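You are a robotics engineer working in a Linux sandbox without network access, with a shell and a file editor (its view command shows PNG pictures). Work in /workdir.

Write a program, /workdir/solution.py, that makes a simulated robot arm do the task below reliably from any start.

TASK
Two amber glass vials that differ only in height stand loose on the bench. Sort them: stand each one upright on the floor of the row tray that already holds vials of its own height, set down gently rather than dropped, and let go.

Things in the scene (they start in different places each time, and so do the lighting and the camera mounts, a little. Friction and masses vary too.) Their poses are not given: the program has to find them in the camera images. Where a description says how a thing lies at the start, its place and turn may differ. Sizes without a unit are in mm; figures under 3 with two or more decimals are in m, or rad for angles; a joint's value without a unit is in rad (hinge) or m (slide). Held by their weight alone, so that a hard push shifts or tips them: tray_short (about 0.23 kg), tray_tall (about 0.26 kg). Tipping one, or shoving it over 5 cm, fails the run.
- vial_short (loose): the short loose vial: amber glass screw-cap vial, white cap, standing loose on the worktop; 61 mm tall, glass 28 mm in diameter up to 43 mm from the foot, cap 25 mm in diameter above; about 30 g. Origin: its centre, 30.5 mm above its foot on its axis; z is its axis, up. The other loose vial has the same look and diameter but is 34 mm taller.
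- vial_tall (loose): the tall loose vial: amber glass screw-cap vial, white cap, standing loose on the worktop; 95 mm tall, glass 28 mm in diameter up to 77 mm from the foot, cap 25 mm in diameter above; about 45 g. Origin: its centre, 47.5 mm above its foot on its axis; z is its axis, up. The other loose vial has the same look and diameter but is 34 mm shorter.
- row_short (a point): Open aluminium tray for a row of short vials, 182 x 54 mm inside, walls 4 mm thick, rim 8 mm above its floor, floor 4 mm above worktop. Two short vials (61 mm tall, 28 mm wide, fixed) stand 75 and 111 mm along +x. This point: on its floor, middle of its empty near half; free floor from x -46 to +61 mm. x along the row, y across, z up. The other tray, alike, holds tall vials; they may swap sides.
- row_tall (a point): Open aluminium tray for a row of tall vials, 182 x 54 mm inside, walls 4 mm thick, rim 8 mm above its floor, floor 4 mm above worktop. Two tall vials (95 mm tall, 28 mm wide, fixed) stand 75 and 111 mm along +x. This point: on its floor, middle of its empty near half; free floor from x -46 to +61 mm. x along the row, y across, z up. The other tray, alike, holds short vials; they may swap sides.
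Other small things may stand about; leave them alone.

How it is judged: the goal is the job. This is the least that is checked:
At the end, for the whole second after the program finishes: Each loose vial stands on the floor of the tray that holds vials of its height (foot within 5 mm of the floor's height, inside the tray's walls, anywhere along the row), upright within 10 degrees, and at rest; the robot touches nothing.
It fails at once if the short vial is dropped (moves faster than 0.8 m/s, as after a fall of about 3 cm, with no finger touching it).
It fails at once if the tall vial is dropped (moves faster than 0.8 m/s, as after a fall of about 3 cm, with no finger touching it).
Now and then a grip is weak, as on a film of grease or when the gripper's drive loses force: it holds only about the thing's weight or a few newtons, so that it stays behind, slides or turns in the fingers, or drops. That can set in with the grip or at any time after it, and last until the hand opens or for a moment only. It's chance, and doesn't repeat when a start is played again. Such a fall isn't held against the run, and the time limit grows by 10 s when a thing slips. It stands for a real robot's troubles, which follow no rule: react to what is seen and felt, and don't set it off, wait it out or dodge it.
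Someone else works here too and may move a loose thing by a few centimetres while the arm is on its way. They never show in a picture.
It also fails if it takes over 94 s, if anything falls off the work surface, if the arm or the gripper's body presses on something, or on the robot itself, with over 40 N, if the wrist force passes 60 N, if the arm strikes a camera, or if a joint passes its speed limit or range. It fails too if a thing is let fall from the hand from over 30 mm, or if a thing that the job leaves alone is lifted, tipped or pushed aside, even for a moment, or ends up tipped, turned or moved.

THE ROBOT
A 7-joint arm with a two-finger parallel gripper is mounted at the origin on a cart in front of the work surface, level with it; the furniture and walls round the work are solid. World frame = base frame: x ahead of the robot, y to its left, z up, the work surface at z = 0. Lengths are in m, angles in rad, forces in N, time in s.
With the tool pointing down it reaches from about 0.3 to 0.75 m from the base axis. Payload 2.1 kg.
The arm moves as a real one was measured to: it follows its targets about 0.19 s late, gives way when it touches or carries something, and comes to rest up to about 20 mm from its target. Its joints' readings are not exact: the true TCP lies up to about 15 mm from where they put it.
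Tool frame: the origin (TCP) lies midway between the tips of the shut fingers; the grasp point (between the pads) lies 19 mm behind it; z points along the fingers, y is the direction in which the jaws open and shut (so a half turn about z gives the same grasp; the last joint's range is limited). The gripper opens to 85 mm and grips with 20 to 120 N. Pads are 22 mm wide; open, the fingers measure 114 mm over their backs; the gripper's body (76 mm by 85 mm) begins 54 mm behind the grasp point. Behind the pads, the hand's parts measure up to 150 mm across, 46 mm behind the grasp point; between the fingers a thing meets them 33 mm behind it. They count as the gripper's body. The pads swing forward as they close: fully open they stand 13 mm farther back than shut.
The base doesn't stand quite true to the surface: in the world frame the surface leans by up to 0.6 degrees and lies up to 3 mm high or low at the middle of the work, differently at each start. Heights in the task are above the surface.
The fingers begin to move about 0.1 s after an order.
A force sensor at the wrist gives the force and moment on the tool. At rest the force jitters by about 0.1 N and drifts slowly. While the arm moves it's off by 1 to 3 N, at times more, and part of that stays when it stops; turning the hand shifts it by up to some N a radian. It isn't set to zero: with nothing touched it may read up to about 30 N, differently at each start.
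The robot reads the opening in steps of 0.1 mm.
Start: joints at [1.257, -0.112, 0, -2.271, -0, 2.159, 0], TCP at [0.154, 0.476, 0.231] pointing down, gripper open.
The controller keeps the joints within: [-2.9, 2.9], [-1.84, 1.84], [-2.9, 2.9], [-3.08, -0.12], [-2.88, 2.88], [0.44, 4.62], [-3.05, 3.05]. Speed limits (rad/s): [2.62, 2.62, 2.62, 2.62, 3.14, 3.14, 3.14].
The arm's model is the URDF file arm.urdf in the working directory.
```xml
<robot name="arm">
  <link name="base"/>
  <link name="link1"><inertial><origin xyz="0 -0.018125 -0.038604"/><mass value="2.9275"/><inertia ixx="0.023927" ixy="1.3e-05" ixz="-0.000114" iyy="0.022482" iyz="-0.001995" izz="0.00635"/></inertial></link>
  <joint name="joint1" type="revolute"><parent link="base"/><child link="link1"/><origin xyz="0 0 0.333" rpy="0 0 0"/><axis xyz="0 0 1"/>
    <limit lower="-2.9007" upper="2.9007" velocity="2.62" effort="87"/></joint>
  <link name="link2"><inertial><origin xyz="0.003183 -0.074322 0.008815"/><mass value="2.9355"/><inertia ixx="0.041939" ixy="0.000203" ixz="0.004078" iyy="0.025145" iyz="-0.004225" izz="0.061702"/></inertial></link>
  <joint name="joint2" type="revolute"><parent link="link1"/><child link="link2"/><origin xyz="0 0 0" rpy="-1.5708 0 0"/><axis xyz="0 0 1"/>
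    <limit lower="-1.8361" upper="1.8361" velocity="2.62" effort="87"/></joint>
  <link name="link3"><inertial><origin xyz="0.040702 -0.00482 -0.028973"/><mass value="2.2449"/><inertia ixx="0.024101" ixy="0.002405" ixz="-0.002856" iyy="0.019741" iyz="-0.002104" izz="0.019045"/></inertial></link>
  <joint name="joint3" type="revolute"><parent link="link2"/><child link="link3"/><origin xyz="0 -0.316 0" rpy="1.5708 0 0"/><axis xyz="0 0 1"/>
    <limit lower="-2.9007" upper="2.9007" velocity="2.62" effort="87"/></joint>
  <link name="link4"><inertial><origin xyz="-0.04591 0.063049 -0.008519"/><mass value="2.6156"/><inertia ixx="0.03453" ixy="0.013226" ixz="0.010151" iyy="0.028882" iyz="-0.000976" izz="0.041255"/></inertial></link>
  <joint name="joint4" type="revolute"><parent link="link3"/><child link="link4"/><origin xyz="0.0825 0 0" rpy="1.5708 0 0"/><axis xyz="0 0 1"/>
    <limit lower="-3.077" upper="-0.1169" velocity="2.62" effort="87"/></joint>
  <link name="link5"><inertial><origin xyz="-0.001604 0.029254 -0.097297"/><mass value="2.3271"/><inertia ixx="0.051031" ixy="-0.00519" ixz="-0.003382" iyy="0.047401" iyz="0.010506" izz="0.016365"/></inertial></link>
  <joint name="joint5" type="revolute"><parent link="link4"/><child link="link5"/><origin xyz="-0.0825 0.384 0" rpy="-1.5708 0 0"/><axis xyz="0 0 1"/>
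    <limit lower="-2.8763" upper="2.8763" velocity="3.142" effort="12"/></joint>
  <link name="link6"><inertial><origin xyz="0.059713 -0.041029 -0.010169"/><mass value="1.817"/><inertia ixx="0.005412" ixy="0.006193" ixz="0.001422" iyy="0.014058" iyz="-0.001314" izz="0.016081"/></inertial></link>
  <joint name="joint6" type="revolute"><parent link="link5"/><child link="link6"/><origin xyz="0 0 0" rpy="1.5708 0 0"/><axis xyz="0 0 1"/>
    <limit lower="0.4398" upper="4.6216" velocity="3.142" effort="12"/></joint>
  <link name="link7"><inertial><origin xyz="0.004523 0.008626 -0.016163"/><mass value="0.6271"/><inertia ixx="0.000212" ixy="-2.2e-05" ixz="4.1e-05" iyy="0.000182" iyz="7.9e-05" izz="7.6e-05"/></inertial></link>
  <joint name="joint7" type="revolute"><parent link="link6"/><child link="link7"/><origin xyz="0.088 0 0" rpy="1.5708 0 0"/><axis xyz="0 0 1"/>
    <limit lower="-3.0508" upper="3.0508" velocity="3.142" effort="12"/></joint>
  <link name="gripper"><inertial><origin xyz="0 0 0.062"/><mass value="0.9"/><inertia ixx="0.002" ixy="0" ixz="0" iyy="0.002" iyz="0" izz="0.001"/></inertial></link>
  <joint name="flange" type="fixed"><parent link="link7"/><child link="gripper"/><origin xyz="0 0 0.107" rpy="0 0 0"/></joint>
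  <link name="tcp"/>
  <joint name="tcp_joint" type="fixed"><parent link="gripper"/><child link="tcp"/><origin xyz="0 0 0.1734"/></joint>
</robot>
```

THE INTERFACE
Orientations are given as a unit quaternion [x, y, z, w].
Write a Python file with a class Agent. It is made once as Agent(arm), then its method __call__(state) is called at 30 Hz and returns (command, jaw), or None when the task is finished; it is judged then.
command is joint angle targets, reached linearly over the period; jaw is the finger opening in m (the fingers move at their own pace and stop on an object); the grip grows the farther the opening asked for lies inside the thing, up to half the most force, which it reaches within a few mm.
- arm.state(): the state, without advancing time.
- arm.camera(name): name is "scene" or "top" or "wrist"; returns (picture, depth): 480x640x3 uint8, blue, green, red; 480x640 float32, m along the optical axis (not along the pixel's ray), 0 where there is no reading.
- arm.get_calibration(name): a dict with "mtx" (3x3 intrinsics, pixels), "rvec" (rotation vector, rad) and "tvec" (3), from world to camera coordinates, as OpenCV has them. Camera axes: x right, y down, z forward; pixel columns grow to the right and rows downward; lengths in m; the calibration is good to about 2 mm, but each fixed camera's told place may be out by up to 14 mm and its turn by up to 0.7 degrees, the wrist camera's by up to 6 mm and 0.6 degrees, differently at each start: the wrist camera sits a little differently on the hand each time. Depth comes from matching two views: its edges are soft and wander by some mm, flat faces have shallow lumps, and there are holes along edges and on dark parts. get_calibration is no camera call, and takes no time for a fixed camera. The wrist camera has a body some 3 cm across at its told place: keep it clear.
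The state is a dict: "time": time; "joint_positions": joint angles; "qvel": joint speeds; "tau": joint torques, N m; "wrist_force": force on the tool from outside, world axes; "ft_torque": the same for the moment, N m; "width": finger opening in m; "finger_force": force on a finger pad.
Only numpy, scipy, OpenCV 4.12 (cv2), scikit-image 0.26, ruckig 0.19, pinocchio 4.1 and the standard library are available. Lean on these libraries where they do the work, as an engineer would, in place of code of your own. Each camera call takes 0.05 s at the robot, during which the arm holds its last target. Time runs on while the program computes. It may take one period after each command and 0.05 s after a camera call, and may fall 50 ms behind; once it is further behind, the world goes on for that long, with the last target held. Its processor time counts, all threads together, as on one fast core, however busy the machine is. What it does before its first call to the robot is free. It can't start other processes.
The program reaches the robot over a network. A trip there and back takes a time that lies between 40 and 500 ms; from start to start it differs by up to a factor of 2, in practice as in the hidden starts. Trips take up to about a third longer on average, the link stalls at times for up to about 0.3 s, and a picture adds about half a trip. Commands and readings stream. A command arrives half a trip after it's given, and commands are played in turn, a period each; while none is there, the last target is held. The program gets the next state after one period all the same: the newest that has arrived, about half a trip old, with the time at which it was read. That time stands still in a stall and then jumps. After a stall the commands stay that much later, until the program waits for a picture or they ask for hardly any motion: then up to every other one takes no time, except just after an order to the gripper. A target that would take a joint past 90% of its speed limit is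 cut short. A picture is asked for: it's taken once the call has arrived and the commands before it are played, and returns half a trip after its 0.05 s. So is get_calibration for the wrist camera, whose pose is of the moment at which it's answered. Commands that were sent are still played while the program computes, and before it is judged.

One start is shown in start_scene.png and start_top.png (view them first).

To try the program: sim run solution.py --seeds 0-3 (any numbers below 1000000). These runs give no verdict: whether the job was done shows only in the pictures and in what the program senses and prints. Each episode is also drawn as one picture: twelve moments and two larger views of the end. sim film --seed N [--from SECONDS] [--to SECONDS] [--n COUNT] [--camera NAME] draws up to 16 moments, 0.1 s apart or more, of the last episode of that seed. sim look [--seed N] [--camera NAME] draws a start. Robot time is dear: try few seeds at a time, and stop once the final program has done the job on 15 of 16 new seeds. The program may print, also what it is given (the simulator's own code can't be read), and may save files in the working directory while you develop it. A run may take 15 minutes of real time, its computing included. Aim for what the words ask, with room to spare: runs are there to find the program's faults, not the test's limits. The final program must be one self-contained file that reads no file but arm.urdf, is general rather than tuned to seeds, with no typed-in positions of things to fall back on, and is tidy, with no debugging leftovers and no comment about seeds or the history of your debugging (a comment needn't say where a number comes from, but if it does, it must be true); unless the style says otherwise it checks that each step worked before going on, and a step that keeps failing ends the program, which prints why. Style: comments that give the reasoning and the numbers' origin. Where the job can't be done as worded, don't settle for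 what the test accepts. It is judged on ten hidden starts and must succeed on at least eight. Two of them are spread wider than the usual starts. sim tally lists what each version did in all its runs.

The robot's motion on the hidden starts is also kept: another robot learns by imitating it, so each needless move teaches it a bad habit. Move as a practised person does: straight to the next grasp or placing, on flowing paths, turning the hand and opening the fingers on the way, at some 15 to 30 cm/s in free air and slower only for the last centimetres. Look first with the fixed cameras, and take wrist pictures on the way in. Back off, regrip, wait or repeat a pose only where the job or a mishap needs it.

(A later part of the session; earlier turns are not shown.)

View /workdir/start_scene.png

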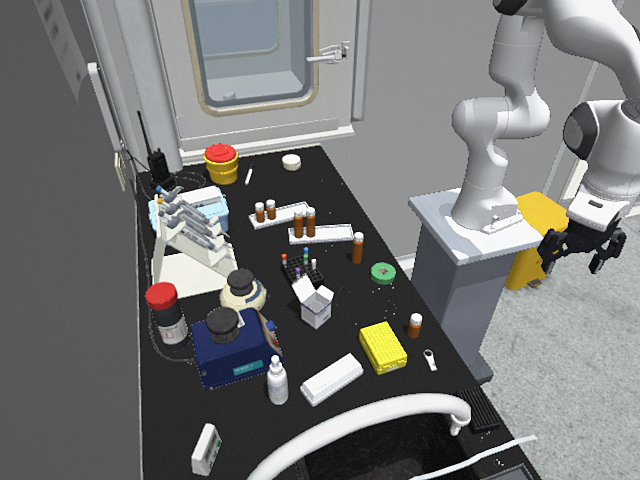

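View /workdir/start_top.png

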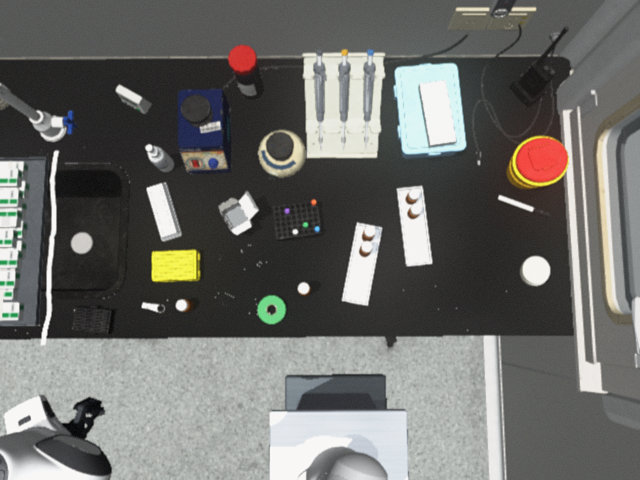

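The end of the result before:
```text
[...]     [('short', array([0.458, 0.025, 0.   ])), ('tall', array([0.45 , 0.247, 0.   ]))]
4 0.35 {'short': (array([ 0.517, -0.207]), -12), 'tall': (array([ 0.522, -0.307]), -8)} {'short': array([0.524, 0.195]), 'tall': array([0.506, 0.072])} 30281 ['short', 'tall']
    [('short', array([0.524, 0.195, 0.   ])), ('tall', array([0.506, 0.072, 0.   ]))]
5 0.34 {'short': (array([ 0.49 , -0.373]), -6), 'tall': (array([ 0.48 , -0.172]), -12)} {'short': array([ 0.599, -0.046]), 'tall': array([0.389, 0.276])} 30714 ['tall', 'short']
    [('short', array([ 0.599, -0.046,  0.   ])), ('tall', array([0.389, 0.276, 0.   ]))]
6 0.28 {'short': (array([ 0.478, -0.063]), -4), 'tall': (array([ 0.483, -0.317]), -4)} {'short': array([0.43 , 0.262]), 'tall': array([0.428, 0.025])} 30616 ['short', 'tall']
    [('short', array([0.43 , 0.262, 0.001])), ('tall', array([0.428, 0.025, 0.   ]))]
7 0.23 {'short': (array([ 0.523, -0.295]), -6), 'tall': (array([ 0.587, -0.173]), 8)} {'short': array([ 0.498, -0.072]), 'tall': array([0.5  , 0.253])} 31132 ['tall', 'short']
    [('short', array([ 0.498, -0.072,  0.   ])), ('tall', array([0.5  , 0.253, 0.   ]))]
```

```bash
cd /workdir; cat solution.py hook.py > dev.py; sim run dev.py --seeds 0-1
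```

```text
seed 0: ran (21.65 s, 0.31 s of it while the program computed)
  peaks (forces smoothed over 0.04 s; joint_speed as a share of its limit): {'wrist_N': 6.62, 'joint_speed': 0.26}
  printed:
      [3.29] vial tall True [407.6 235.3   0.2] [  0.   0. 100.] vs map [ 7.2 -5.5  0.2] qvel 0.029
      [4.76] held top [ -0.3  -0.1 -39.6] [  0.   -0.  -57.3] w 0.026106 f 59
      [7.69] seen top [ -0.9   0.  -39. ] [  0.3   0.2 -57.3] f 59
      [7.74] tray shift [ -0.8 -11.5   5.2] d [-8. -6.  0.]
      [9.14] release err [ 0.4 -0.2  0.2] F [-1.2  1.3  3.3]
      [10.70] placed tall [-1.3 -1.5  0.3]
      [13.18] vial short True [490.4 179.7   0.2] [  0.   0. 100.] vs map [6.8 0.9 0.2] qvel 0.034
      [14.72] held top [ -2.4   1.9 -37.9] [  0.2  -0.2 -57.3] w 0.025992 f 59
      [16.97] seen top [ -3.9  -0.3 -38.2] [  0.7  -0.7 -57.3] f 5
      [16.97] tray shift [-0.2 -9.8  7. ] d [-6.2  0.8  0. ]
      [18.63] release err [ 1.7 -0.7 -2.5] F [-0.9  0.6  5. ]
      [20.27] placed short [ 2.6 -3.8  0.1]
    Both vials were seen standing in their trays.
      log 472876 trip 0.17
seed 1: ran (21.12 s, 0.18 s of it while the program computed)
  peaks (forces smoothed over 0.04 s; joint_speed as a share of its limit): {'wrist_N': 5.66, 'joint_speed': 0.24}
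  printed:
      [3.14] vial short True [426.1 350.5   0. ] [  0.   0. 100.] vs map [ 24.2 -17.6   0. ] qvel 0.012
      [4.81] held top [ -1.1   0.9 -39.4] [  0.1  -0.1 -57.3] w 0.025992 f 59
      [8.10] seen top [ -2.3  -0.1 -38.3] [  0.3  -0.3 -57.3] f 59
      [8.10] tray shift [ 14.  -26.    5.7] d [ 14. -26.   0.]
      [9.62] release err [ 1.8 -2.8 -0.4] F [-0.8  2.2  4.8]
      [11.19] placed short [ 1.8 -7.9 -0.3]
      [13.32] vial tall True [521.8  99.2   0. ] [  0.   0. 100.] vs map [ 6.4 -0.8  0. ] qvel 0.014
      [14.92] held top [ -1.1  -0.2 -39.1] [  0.   -0.  -57.3] w 0.026106 f 59
      [16.69] seen top [ -2.3   0.8 -38.8] [  0.2   1.5 -57.3] f 59
      [16.69] tray shift [ 20.4 -26.8   6.7] d [0. 0. 0.]
      [18.12] release err [ 0.1  0.8 -1.6] F [-1.   0.9  4.2]
      [19.70] placed tall [ 0.3  3.3 -0.2]
    Both vials were seen standing in their trays.
      log 477491 trip 0.16
seed 0 drawn, picture: /workdir/pics/film_11_0.png
seed 1 drawn, picture: /workdir/pics/film_11_1.png
2 run
```

View /workdir/pics/film_11_0.png

```bash
cd /workdir; cat > show.py <<'E'
import pickle,sys,cv2,numpy as np,solution as S
np.set_printoptions(precision=1,suppress=True,linewidth=220)
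d=pickle.load(open(f'data/r{sys.argv[1]}.pkl','rb'));K=S.Kinematics()
ims=[cv2.putText(r[0].copy(),'%s %.1f'%(n,st['time']),(10,30),0,1,(0,0,255),2) for n,r,st in d['shots'][1:]][:16]
while len(ims)%4: ims.append(ims[0]*0)
cv2.imwrite('pics/shots.png',cv2.resize(np.vstack([np.hstack(ims[i:i+4]) for i in range(0,len(ims),4)]),None,fx=.78,fy=.78,interpolation=3))
if len(sys.argv)>2:
  for st,q,c,j,e,tr,tc in d['log'][::int(sys.argv[4]) if len(sys.argv)>4 else 3]:
    if float(sys.argv[2])<st['time']<float(sys.argv[3]):
        J=K.jacobian(q,K.tcp)[:3]
        print('%.2f'%st['time'],'ref',K.forward(q)[:3,3]*1e3,'is',K.forward(st['joint_positions'])[:3,3]*1e3,'v %.0f'%(np.linalg.norm(J@st['qvel'])*1e3),'e',J@e*1e3,(e*1e3).round(),'F',st['wrist_force']-d['log'][0][0]['wrist_force'],'w %.1f %.0f'%(st['width']*1e3,st['finger_force']),j,int(tc))
E
python3 show.py 477491 0 12; sim tally
```

View /workdir/pics/shots.png

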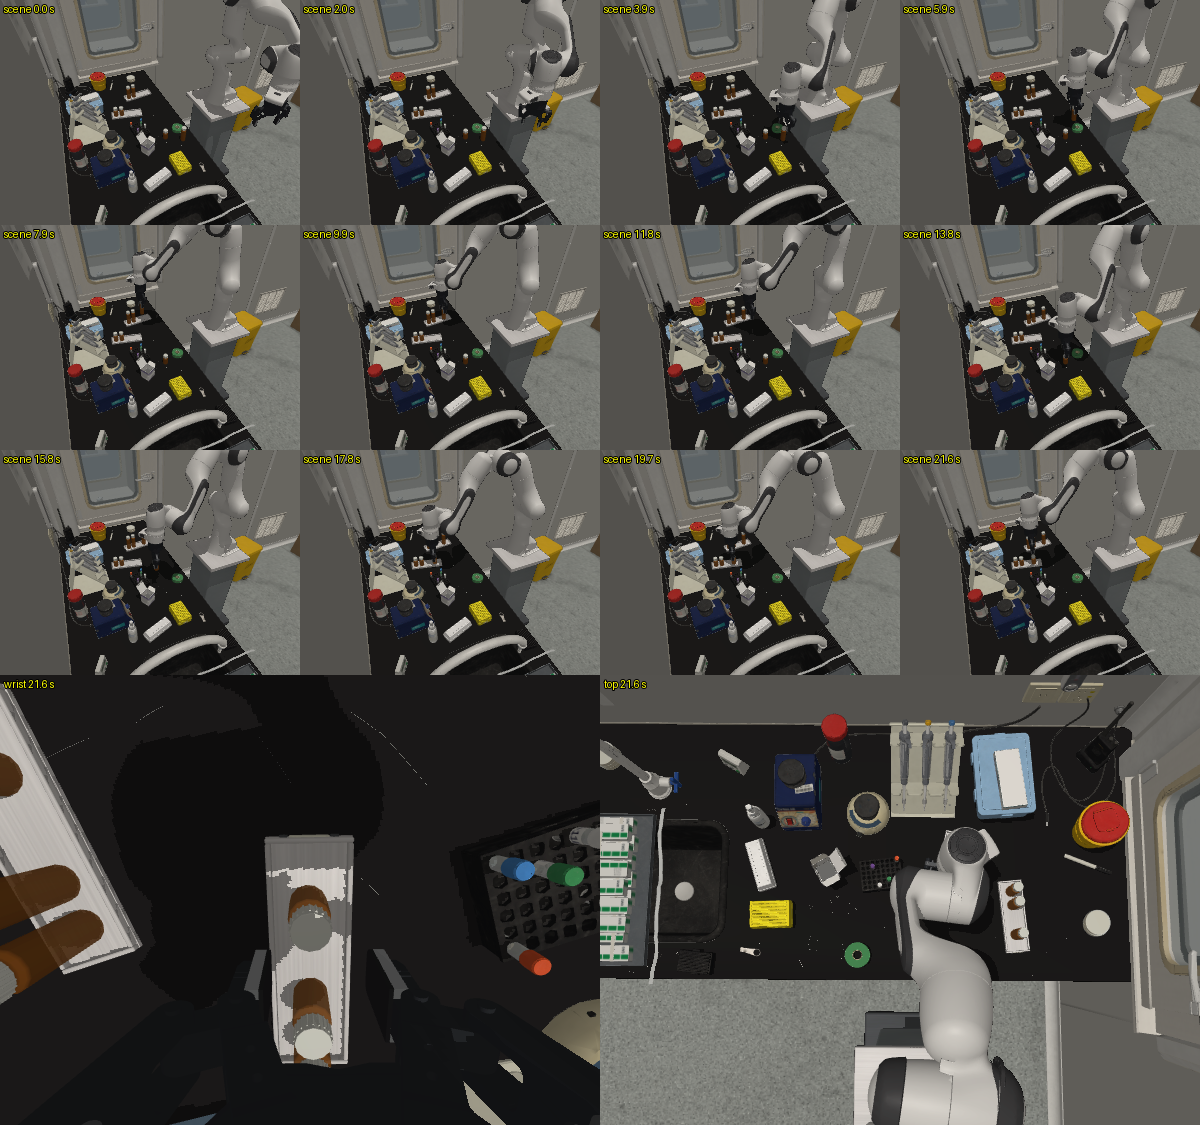

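```text
1.00 ref [155.4 475.2 229.8] is [154.3 475.6 230.4] v 1 e [ 0.  0. -0.] [-0.  0. -0. -0.  0.  0. -0.] F [-0.  -0.   0.3] w 85.4 0 0.058 0
1.07 ref [159.9 473.2 227.3] is [154.3 475.6 230.4] v 0 e [ 0. -0. -0.] [-0.  0. -0. -0. -0.  0.  0.] F [ 0.1  0.1 -0. ] w 85.4 0 0.058 0
1.20 ref [169.1 469.2 222.1] is [154.3 475.6 230.4] v 1 e [ 0. -0.  0.] [-0. -0.  0. -0.  0.  0. -0.] F [-0.2  0.1 -0.1] w 80.9 0 0.058 0
1.28 ref [182.9 463.2 214.4] is [154.5 475.5 230.3] v 12 e [ 0.   0.1 -0. ] [ 0.  0. -0. -0.  0.  0. -0.] F [-0.4  0.5  0.5] w 69.8 0 0.058 0
1.39 ref [200.4 455.6 204.5] is [157.9 473.6 228. ] v 77 e [ 1.  -0.  -0.2] [-1.  1. -0.  0. -0.  1. -2.] F [-0.4  0.5  0.6] w 58.1 0 0.058 0
1.47 ref [219.1 447.5 194. ] is [164.1 470.7 224.1] v 131 e [ 1.5 -0.1  0. ] [-2.  1. -0.  1. -0.  1. -3.] F [-0.7  1.2 -0.1] w 58.0 0 0.058 0
1.58 ref [237.9 439.4 183.4] is [180.2 463.7 214.7] v 207 e [1.1 0.2 0.6] [-4. -0.  2.  1. -0.  0. -3.] F [-1.5  1.2 -0.5] w 58.0 0 0.058 0
1.67 ref [256.6 431.2 172.9] is [195.4 457.  206.1] v 238 e [0.5 0.7 1. ] [-4. -1.  4.  2. -0. -1. -2.] F [-1.5  1.  -0.1] w 58.0 0 0.058 0
1.79 ref [275.3 423.1 162.4] is [218.  446.8 193.1] v 215 e [-1.   2.   2.1] [-2. -2.  6.  3. -0. -2.  1.] F [-1.9  0.7  0.5] w 58.0 0 0.058 0
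1.88 ref [294.1 414.9 151.8] is [233.8 440.3 184.3] v 211 e [-0.3  1.3  1.6] [-3. -2.  5.  2. -0. -2. -0.] F [-1.6  0.6  1.4] w 58.0 0 0.058 0
2.00 ref [312.8 406.8 141.3] is [254.2 431.7 173.2] v 223 e [0.5 0.4 0.8] [-4. -0.  4.  2. -0. -1. -3.] F [-1.4 -0.1 -0.3] w 58.0 0 0.058 0
2.10 ref [331.5 398.7 130.7] is [272.6 423.8 163.2] v 235 e [0.7 0.1 0.3] [-4.  1.  3.  2.  0. -1. -3.] F [-1.5  0.   0.3] w 58.0 0 0.058 0
2.17 ref [350.3 390.5 120.2] is [284.9 418.1 156.1] v 240 e [0.8 0.4 0.3] [-3.  2.  2.  4.  1. -3. -3.] F [-0.9  0.4 -0.7] w 58.0 0 0.058 0
2.25 ref [368.4 382.7 110. ] is [300.4 410.9 147.3] v 240 e [0.8 0.9 0.4] [-2.  3.  2.  6.  1. -4. -3.] F [-0.6 -0.  -0.7] w 58.0 0 0.058 0
2.39 ref [383.5 376.1 101.5] is [327.4 399.6 133.1] v 239 e [ 0.3  0.7 -0.2] [-1.  3.  1.  4.  2. -2. -3.] F [-1.7  0.1  1. ] w 58.0 0 0.058 0
2.50 ref [394.1 371.5  95.5] is [348.1 391.1 122. ] v 239 e [-0.1  0.4 -0.6] [-0.  3.  0.  2.  3. -1. -3.] F [-1.9  0.3  0.2] w 58.0 0 0.058 0
2.60 ref [400.  368.9  92.2] is [366.8 383.2 111.7] v 229 e [-0.2  0.3 -0.7] [-0.  2.  0.  1.  4. -1. -2.] F [-2.9  0.2  0.3] w 58.0 0 0.058 0
2.70 ref [401.8 368.1  91.2] is [383.4 376.2 102.3] v 180 e [-0.5  0.1 -0.4] [ 1.  1. -1. -0.  4. -0. -0.] F [-2.2 -1.2  0.5] w 58.0 0 0.058 0
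2.80 ref [401.9 368.1  91.1] is [395.2 371.6  95.4] v 112 e [-0.6 -0.3 -0.1] [ 0. -1. -1. -2.  4.  1.  2.] F [-2.4 -0.6  0.4] w 58.0 0 0.058 0
3.25 ref [403.  367.2  90.4] is [403.  370.1  90.5] v 1 e [-0.7 -2.4  0.4] [-2. -6. -1. -8.  2.  3.  1.] F [-2.8  0.1 -0.1] w 58.0 0 0.058 0
3.34 ref [407.6 363.7  87.5] is [403.  370.2  90.5] v 0 e [-0.5 -2.6  0.3] [-2. -6. -1. -8.  2.  3.  1.] F [-3.   0.1  0. ] w 58.0 0 0.058 0
3.45 ref [415.3 357.9  82.5] is [403.  370.2  90.5] v 2 e [-0.5 -2.5  0.3] [-2. -6. -1. -8.  2.  3.  0.] F [-3.4  0.3  0.2] w 58.0 0 0.058 0
3.53 ref [422.1 352.7  75.7] is [403.6 369.5  90.3] v 25 e [-0.8 -2.2  0.3] [-2. -6. -1. -8.  2.  4. -0.] F [-4.1  0.4  0.2] w 58.0 0 0.058 0
3.63 ref [424.7 350.9  65.7] is [407.8 366.4  88.3] v 90 e [-1.4 -1.7  0.1] [-0. -5. -0. -8.  0.  4. -0.] F [-3.4  0.4 -0.1] w 58.0 0 0.058 0
3.75 ref [425.1 350.7  53.8] is [417.6 358.5  82.4] v 133 e [-1.5 -1.3 -0.5] [ 1. -3. -0. -7. -2.  4.  2.] F [-1.8  0.1  0.1] w 58.0 0 0.058 0
3.84 ref [425.4 350.6  42.1] is [424.8 352.3  75.7] v 115 e [-2.4  0.2 -0.7] [ 4. -2. -0. -6. -3.  4.  5.] F [-2.6 -0.6  0.4] w 58.0 0 0.058 0
3.95 ref [425.6 350.6  33.3] is [427.8 349.6  64.5] v 118 e [-3.1  1.3 -0.1] [ 6. -3. -0. -7. -3.  4.  7.] F [-3.4 -1.  -0.8] w 58.0 0 0.058 0
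4.03 ref [425.6 350.6  30.1] is [427.1 350.4  54.3] v 126 e [-2.   0.3  0.1] [ 5. -4. -1. -6. -4.  4.  7.] F [-3.2  0.5 -0.4] w 58.0 0 0.058 0
4.13 ref [425.6 350.6  29.9] is [426.  351.4  42.3] v 113 e [-0.7 -0.7  0.2] [ 3. -3. -3. -5. -5.  4.  8.] F [-3.   0.1 -0.1] w 58.0 0 0.058 0
4.23 ref [425.6 350.6  29.9] is [425.8 351.4  32.4] v 80 e [-0.2 -0.8  0.2] [ 2. -2. -2. -3. -5.  2.  8.] F [-2.8 -0.7 -0.9] w 58.0 0 0.015 0
4.34 ref [425.6 350.6  29.9] is [425.7 351.2  27.5] v 10 e [-0.  -0.7  2.4] [ 1. -7. -2. -3. -5. -3.  8.] F [-3.2 -0.2 -0.8] w 58.0 0 0.015 0
4.45 ref [425.6 350.6  29.9] is [426.1 351.6  27.7] v 7 e [-0.5 -1.   2.2] [ 1. -7. -1. -4. -3. -3.  5.] F [-3.4 -0.2  0.3] w 58.0 0 0.015 0
4.54 ref [425.6 350.6  29.9] is [426.2 351.6  27.8] v 2 e [-0.5 -1.   2.1] [ 1. -7. -2. -4. -2. -3.  3.] F [-3.3 -0.2 -0.3] w 49.7 0 0.015 0
4.65 ref [425.6 350.6  29.9] is [426.2 351.6  27.8] v 2 e [-0.6 -1.   2.1] [ 1. -7. -1. -4. -2. -3.  2.] F [-3.2 -0.5  0.2] w 33.5 0 0.015 0
4.72 ref [425.6 350.6  29.9] is [426.5 351.7  28.2] v 21 e [-0.8 -1.1  1.6] [ 1. -6. -1. -4. -1. -4.  1.] F [-2.1  0.4  0.9] w 26.0 59 0.015 0
4.84 ref [425.6 350.6  30.1] is [426.6 351.8  28.5] v 2 e [-1.  -1.2  1.3] [ 1. -6. -1. -4. -0. -4. -0.] F [-3.   0.  -0.1] w 26.0 59 0.015 0
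4.93 ref [425.6 350.6  33. ] is [426.6 351.8  28.5] v 3 e [-1.  -1.2  1.3] [ 1. -6. -1. -4.  0. -4. -1.] F [-3.3 -0.1 -0.2] w 26.0 59 0.015 0
5.05 ref [425.6 350.6  42. ] is [426.6 351.7  28.5] v 1 e [-1.  -1.2  1.4] [ 1. -6. -1. -4.  0. -4. -1.] F [-3.1 -0.2 -0.1] w 26.0 59 0.015 0
5.13 ref [425.6 350.6  58. ] is [426.6 351.7  28.4] v 3 e [-1.  -1.1  1.4] [ 1. -6. -1. -4.  0. -4. -2.] F [-2.7 -0.1 -0.2] w 26.0 59 0.015 0
5.24 ref [425.7 350.   80.4] is [426.2 351.4  29.4] v 27 e [-0.7 -0.8  0.5] [ 1. -3. -1. -2.  1. -3. -2.] F [-3.3  0.3 -1.3] w 26.0 59 0.015 0
5.34 ref [426.4 344.2 103. ] is [425.8 350.9  35.2] v 97 e [-0.1 -0.3 -0.4] [-0.  1. -0.  0.  1. -1. -2.] F [-3.5 -0.7 -1.7] w 26.0 59 0.015 0
5.43 ref [428.5 325.4 116. ] is [425.6 350.7  47.6] v 171 e [-0.  -0.1 -0.3] [-0.  1.  0.  1.  1. -1. -2.] F [-2.9 -0.5 -2.5] w 26.0 59 0.015 0
5.53 ref [431.6 299.3 123.2] is [425.6 350.5  68.8] v 236 e [ 0.1  0.  -0.3] [-1.  1.  1.  1.  2. -1. -3.] F [-2.3  0.  -0.8] w 26.0 59 0.015 0
5.62 ref [434.7 272.3 129.6] is [425.2 349.   90.8] v 255 e [ 0.7 -0.3 -0.3] [-3.  2.  1.  2.  2. -1. -6.] F [-3.8  1.5 -0.4] w 26.0 59 0.015 0
5.75 ref [437.8 245.2 136. ] is [426.4 334.1 119.3] v 235 e [ 1.2 -1.9 -5.7] [ -6.  12.   1.  -3.   3.  14. -10.] F [-3.   4.1  1.5] w 26.0 59 0.015 0
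5.83 ref [441.  218.1 142.4] is [428.1 311.5 125.2] v 304 e [ 2.1 -1.  -4.4] [ -5.  12.  -0.   1.   4.  12. -10.] F [-3.   0.8  0.7] w 26.0 59 0.015 0
5.90 ref [444.1 191.  148.8] is [429.5 290.  127. ] v 308 e [ 3.2  0.5 -1.5] [-4.  8.  1.  4.  5. 10. -8.] F [-4.   0.3 -0.7] w 26.0 59 0.015 0
6.03 ref [447.3 163.9 154.4] is [434.  250.5 132.4] v 266 e [3.4 2.4 1.8] [-4.  4.  5.  8.  5.  3. -4.] F [-3.1 -1.3  0.7] w 26.0 59 0.015 0
6.13 ref [450.4 136.4 157.4] is [437.6 224.  138.2] v 258 e [2.8 2.1 2.3] [-4.  3.  5.  9.  5. -3. -3.] F [-2.4  0.6 -0.6] w 26.0 59 0.015 0
6.23 ref [453.7 108.7 157.7] is [440.5 197.9 144.5] v 262 e [3.  1.5 2.3] [-4.  4.  5. 11.  4. -5. -2.] F [-3.5  1.2 -0.3] w 26.0 59 0.015 0
6.33 ref [456.8  81.1 155.7] is [443.1 173.7 150.3] v 267 e [3.1 1.  2. ] [-4.  5.  4. 11.  4. -6. -2.] F [-3.7 -0.2 -1.1] w 26.0 59 0.015 0
6.44 ref [460.   54.  150.1] is [446.8 142.3 156.2] v 273 e [3.1 0.4 0.7] [-4.  8.  4. 11.  3. -4. -1.] F [-2.4  0.4  0.2] w 26.0 59 0.015 0
6.53 ref [463.1  27.1 143. ] is [449.6 117.  157.7] v 279 e [ 3.1  0.1 -0. ] [-4. 10.  4. 11.  2. -3. -0.] F [-3.   0.3 -0.1] w 26.0 59 0.015 0
6.64 ref [466.2   0.3 135.8] is [452.3  86.9 156.8] v 280 e [ 3.9  0.3 -0.5] [-3. 11.  3. 11.  1.  2.  1.] F [-3.6 -0.5  0.2] w 26.0 59 0.015 0
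6.75 ref [469.3 -26.6 128.6] is [455.5  57.6 153.1] v 281 e [ 4.   0.7 -2.1] [-1. 15.  3. 11.  0.  4.  3.] F [-2.6 -0.2  0.6] w 26.0 59 0.015 0
6.84 ref [472.4 -53.5 121.4] is [458.2  33.1 147.3] v 288 e [ 4.1  1.  -2.7] [ 1. 17.  2. 13. -0.  3.  4.] F [-3.4  0.6 -1.7] w 26.0 59 0.015 0
6.94 ref [475.5 -80.4 114.1] is [461.4   6.7 139.3] v 294 e [ 4.   0.7 -1.9] [ 2. 15.  1. 13. -1. -0.  5.] F [-3.4  0.7  0.2] w 26.0 59 0.015 0
7.05 ref [ 478.7 -107.2  106.9] is [464.2 -22.1 130.1] v 296 e [ 4.6  0.3 -0.5] [ 2. 13.  1. 16. -1. -4.  5.] F [-2.6 -0.1 -1.2] w 26.0 59 0.015 0
7.12 ref [ 481.8 -134.    99.7] is [467.2 -42.1 124.7] v 299 e [ 3.9  0.3 -0.5] [ 3. 11.  0. 13. -2. -3.  5.] F [-3.8  1.1  0.6] w 26.0 59 0.015 0
7.25 ref [ 484.7 -159.1   92.9] is [472.9 -75.6 116.2] v 299 e [ 2.1  0.3 -0.9] [ 3.  7. -0.  7. -2. -2.  4.] F [-3.3 -0.3 -0.6] w 26.0 59 0.015 0
7.35 ref [ 487.  -178.9   87.6] is [ 477.  -102.4  109. ] v 298 e [ 1.1  0.1 -1. ] [ 2.  5. -1.  4. -2. -1.  3.] F [-4.4 -0.8  0.1] w 26.0 59 0.015 0
7.45 ref [ 488.5 -192.    84.1] is [ 480.6 -129.3  101.6] v 295 e [ 0.5 -0.1 -0.7] [ 2.  3. -1.  2. -2.  0.  2.] F [-2.5  0.   0.9] w 26.0 59 0.015 0
7.54 ref [ 489.2 -198.4   82.4] is [ 483.7 -153.4   94.7] v 275 e [ 0.3 -0.3 -0.4] [ 1.  2. -1.  1. -2.  1.  1.] F [-4.  -0.7 -0.1] w 26.0 59 0.015 0
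7.63 ref [ 489.4 -199.8   82. ] is [ 486.5 -174.6   88.5] v 218 e [-0.  -0.7  0.1] [-0. -0. -1. -0. -2.  1. -0.] F [-3.4 -1.4 -0.6] w 26.0 59 0.015 0
8.13 ref [ 489.5 -200.    81.9] is [ 492.7 -198.7   79.3] v 5 e [-3.4 -1.1  2.6] [  3. -14.  -6. -13.  -3.   3.   3.] F [-3.   0.  -0.2] w 26.0 59 0.015 0
8.24 ref [ 490.7 -202.3   80.6] is [ 492.8 -198.5   79.3] v 1 e [-2.8 -2.5  2. ] [  0. -10.  -5.  -9.  -5.   3.   3.] F [-3.2 -0.3 -0.2] w 26.0 59 0.015 0
8.33 ref [ 494.2 -208.9   76.9] is [ 492.8 -198.6   79.3] v 0 e [-1.7 -4.5  0.8] [-2. -3. -5. -3. -8.  3.  4.] F [-3.  -0.3 -0.1] w 26.0 59 0.015 0
8.43 ref [ 498.9 -217.6   71.6] is [ 492.7 -198.9   79.3] v 10 e [-1.6 -4.3  0.9] [-2. -3. -5. -2. -8.  3.  4.] F [-3.   0.4 -0.3] w 26.0 59 0.015 0
8.53 ref [ 502.3 -223.9   64. ] is [ 492.8 -200.8   78.9] v 34 e [-1.2 -3.3  0.8] [ 0. -2. -5. -2. -9.  3.  4.] F [-3.5  0.2 -0.3] w 26.0 59 0.015 0
8.60 ref [ 503.2 -225.7   53.2] is [ 493.7 -204.3   77.7] v 71 e [-0.8 -2.2  0.6] [ 2. -2. -4. -2. -9.  3.  5.] F [-4.1  1.3 -0.3] w 26.0 59 0.015 0
8.72 ref [ 503.3 -226.    43.1] is [ 498.2 -215.3   72.7] v 124 e [-0.2 -0.5  0.1] [ 4. -1. -4. -1. -6.  2.  4.] F [-3.1  0.  -0.4] w 26.0 59 0.015 0
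8.81 ref [ 503.3 -226.1   37.8] is [ 501.7 -223.4   67.6] v 117 e [-0.3  1.  -0.7] [ 5. -0. -3. -4. -4.  4.  3.] F [-2.2 -0.9  0.4] w 26.0 59 0.015 0
8.93 ref [ 503.4 -226.1   35.6] is [ 504.  -229.1   55.2] v 124 e [-0.9  3.6 -0.4] [  7.  -5.  -2. -10.  -1.   7.   2.] F [-3.4 -0.6 -0.7] w 26.0 59 0.015 0
9.04 ref [ 503.4 -226.2   33.6] is [ 503.9 -229.1   41.9] v 109 e [-0.8  3.5 -0.2] [ 7. -5. -1. -9. -0.  6.  2.] F [-2.8 -0.4 -1.4] w 26.0 59 0.015 1
9.13 ref [ 503.4 -226.2   31.6] is [ 503.9 -228.8   34.5] v 50 e [-0.8  3.5 -0.2] [ 7. -5. -1. -9. -0.  6.  2.] F [-3.4 -0.1 -1. ] w 26.0 59 0.015 1
9.22 ref [ 503.4 -226.3   29.6] is [ 504.1 -228.8   32.2] v 7 e [-0.8  3.5 -0.2] [ 7. -5. -1. -9. -0.  6.  2.] F [-2.7 -0.1 -0.3] w 26.0 59 0.015 1
9.33 ref [ 503.4 -226.3   27.6] is [ 504.3 -228.8   31.9] v 4 e [-0.8  3.5 -0.2] [ 7. -5. -1. -9. -0.  6.  2.] F [-3.  -0.   0.2] w 26.0 59 0.015 1
9.43 ref [ 503.4 -226.4   25.6] is [ 504.7 -228.8   31.7] v 4 e [-0.8  3.5 -0.2] [ 7. -5. -1. -9. -0.  6.  2.] F [-3.9  0.3  2.5] w 26.0 59 0.015 1
9.54 ref [ 504.3 -228.    29.6] is [ 505.  -228.9   31.7] v 3 e [-0.8  3.5 -0.2] [ 7. -5. -1. -9. -0.  6.  2.] F [-3.6  0.3  3.4] w 26.0 59 0.015 1
9.62 ref [ 504.8 -228.8   31.7] is [ 505.2 -229.    31.7] v 4 e [-0.7  3.5 -0.2] [ 7. -5. -1. -9. -0.  6.  2.] F [-3.9  0.5  4.6] w 26.0 60 0.044 1
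9.72 ref [ 504.8 -228.8   31.7] is [ 505.5 -229.1   31.7] v 4 e [-0.7  3.5 -0.2] [ 7. -5. -1. -9. -0.  6.  2.] F [-3.8  0.4  5.8] w 26.0 60 0.044 1
9.83 ref [ 504.8 -228.8   31.7] is [ 506.6 -229.8   32.4] v 34 e [-0.7  3.5 -0.2] [ 7. -5. -1. -9. -0.  6.  2.] F [-3.3 -0.  -0.4] w 26.0 59 0.044 1
9.93 ref [ 504.8 -228.8   31.7] is [ 507.9 -231.1   33.9] v 12 e [-0.7  3.5 -0.2] [ 7. -5. -1. -9. -0.  6.  2.] F [-2.4 -0.2  0.2] w 26.0 59 0.044 1
10.04 ref [ 504.8 -228.8   31.9] is [ 507.1 -230.9   33.4] v 2 e [-2.3  2.1 -1.7] [ 3. -1. -1. -6.  2.  1. -1.] F [-3.  -0.4  0.1] w 39.2 0 0.044 0
10.14 ref [ 504.8 -228.7   34.8] is [ 507.1 -230.9   33.4] v 2 e [-2.3  2.1 -1.5] [ 2. -1. -1. -6.  1.  1. -1.] F [-3.1 -0.4  0.1] w 44.0 0 0.044 0
10.24 ref [ 504.7 -228.5   43.9] is [ 507.1 -230.9   33.4] v 1 e [-2.2  2.1 -1.5] [ 2. -1. -1. -6.  1.  1. -1.] F [-3.1 -0.1 -0. ] w 44.0 0 0.044 0
10.32 ref [ 504.6 -228.2   58.8] is [ 507.1 -230.9   33.4] v 1 e [-2.2  2.1 -1.6] [ 2. -1. -1. -6.  1.  1. -1.] F [-3.1 -0.3 -0. ] w 44.0 0 0.044 0
10.39 ref [ 504.4 -227.8   76.2] is [ 507.1 -230.9   33.5] v 2 e [-2.2  2.1 -1.6] [ 2. -1. -1. -6.  2.  1. -1.] F [-3.3 -0.2 -0.4] w 44.0 0 0.044 0
10.51 ref [ 504.3 -227.4   91.8] is [ 507.1 -231.    36.2] v 59 e [-2.1  2.2 -1.9] [ 2. -1.  0. -7.  2.  2. -1.] F [-2.4 -0.4 -1.4] w 44.0 0 0.044 0
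10.59 ref [ 504.2 -227.2  102. ] is [ 507.  -231.    44.1] v 130 e [-2.1  2.3 -1.8] [ 1. -2.  1. -8.  2.  3. -1.] F [-2.5 -0.3 -1.6] w 44.0 0 0.044 0
10.73 ref [ 504.2 -227.1  105.7] is [ 506.7 -230.3   68.2] v 195 e [-2.1  2.3 -1.2] [ 1. -4.  1. -9.  1.  4. -1.] F [-3.3 -0.4 -0.6] w 44.0 0 0.044 0
10.83 ref [ 504.2 -227.1  106.1] is [ 505.9 -229.6   86.8] v 171 e [-1.5  2.  -0.8] [ 1. -3.  1. -7.  2.  3. -1.] F [-3.9  0.9  0.9] w 44.0 0 0.044 0
11.28 ref [ 504.2 -226.4  106.2] is [ 504.2 -227.8  106. ] v 3 e [-0.   0.7  0.1] [-1. -1.  1. -2.  1.  1. -1.] F [-3.1 -0.1 -0.1] w 44.0 0 0.058 0
11.35 ref [ 504.4 -221.9  106.7] is [ 504.2 -227.7  106. ] v 0 e [-0.   0.6  0.1] [-1. -1.  1. -2.  1.  1. -1.] F [-2.8 -0.2 -0.3] w 44.0 0 0.058 0
11.48 ref [ 504.8 -210.7  107.9] is [ 504.2 -227.7  106. ] v 1 e [-0.   0.6  0.1] [-1. -1.  1. -2.  1.  1. -1.] F [-2.9 -0.4  0. ] w 44.0 0 0.058 0
11.58 ref [ 505.4 -192.6  109.9] is [ 504.3 -227.1  105.9] v 19 e [-0.1  0.3  0.2] [-1. -2.  1. -2.  1.  1. -1.] F [-2.7 -0.8  0.3] w 56.9 0 0.058 0
11.67 ref [ 506.2 -168.3  112.6] is [ 503.8 -223.6  105. ] v 70 e [ 0.5 -0.4  1.4] [ 2. -3. -2. -1.  1.  2. -3.] F [-3.5 -2.  -0.4] w 58.0 0 0.058 0
11.78 ref [ 507.2 -141.   115.6] is [ 502.8 -212.9  104.1] v 112 e [ 2.1 -1.9  3.2] [ 3. -4. -5.  2. -0.  2. -3.] F [-2.7 -1.1 -0.6] w 58.0 0 0.058 0
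11.87 ref [ 508.1 -113.5  118.7] is [ 503.1 -201.4  104.7] v 161 e [ 2.2 -1.9  3.8] [ 4. -5. -6.  3. -1.  0. -3.] F [-3.8 -1.3  0.4] w 58.0 0 0.058 0
11.96 ref [509.1 -86.  121.7] is [ 504.1 -182.9  106.4] v 230 e [ 1.9 -1.7  4.2] [ 5. -6. -7.  3. -1. -3. -4.] F [-2.4 -1.8  0.6] w 58.0 0 0.058 0
version 1, cap.py: 8 runs, on seeds 0-7; peak wrist force 0 N, highest fall 0 mm, largest shift of a thing to be left alone 0 mm
version 2, dyn.py: 1 runs, on seeds 4; peak wrist force 9 N, highest fall 0 mm, largest shift of a thing to be left alone 0 mm
version 3, dev.py: 2 runs, on seeds 0-1; peak wrist force 7 N, highest fall 0 mm, largest shift of a thing to be left alone 0 mm
The program as it stands hasn't run.
```

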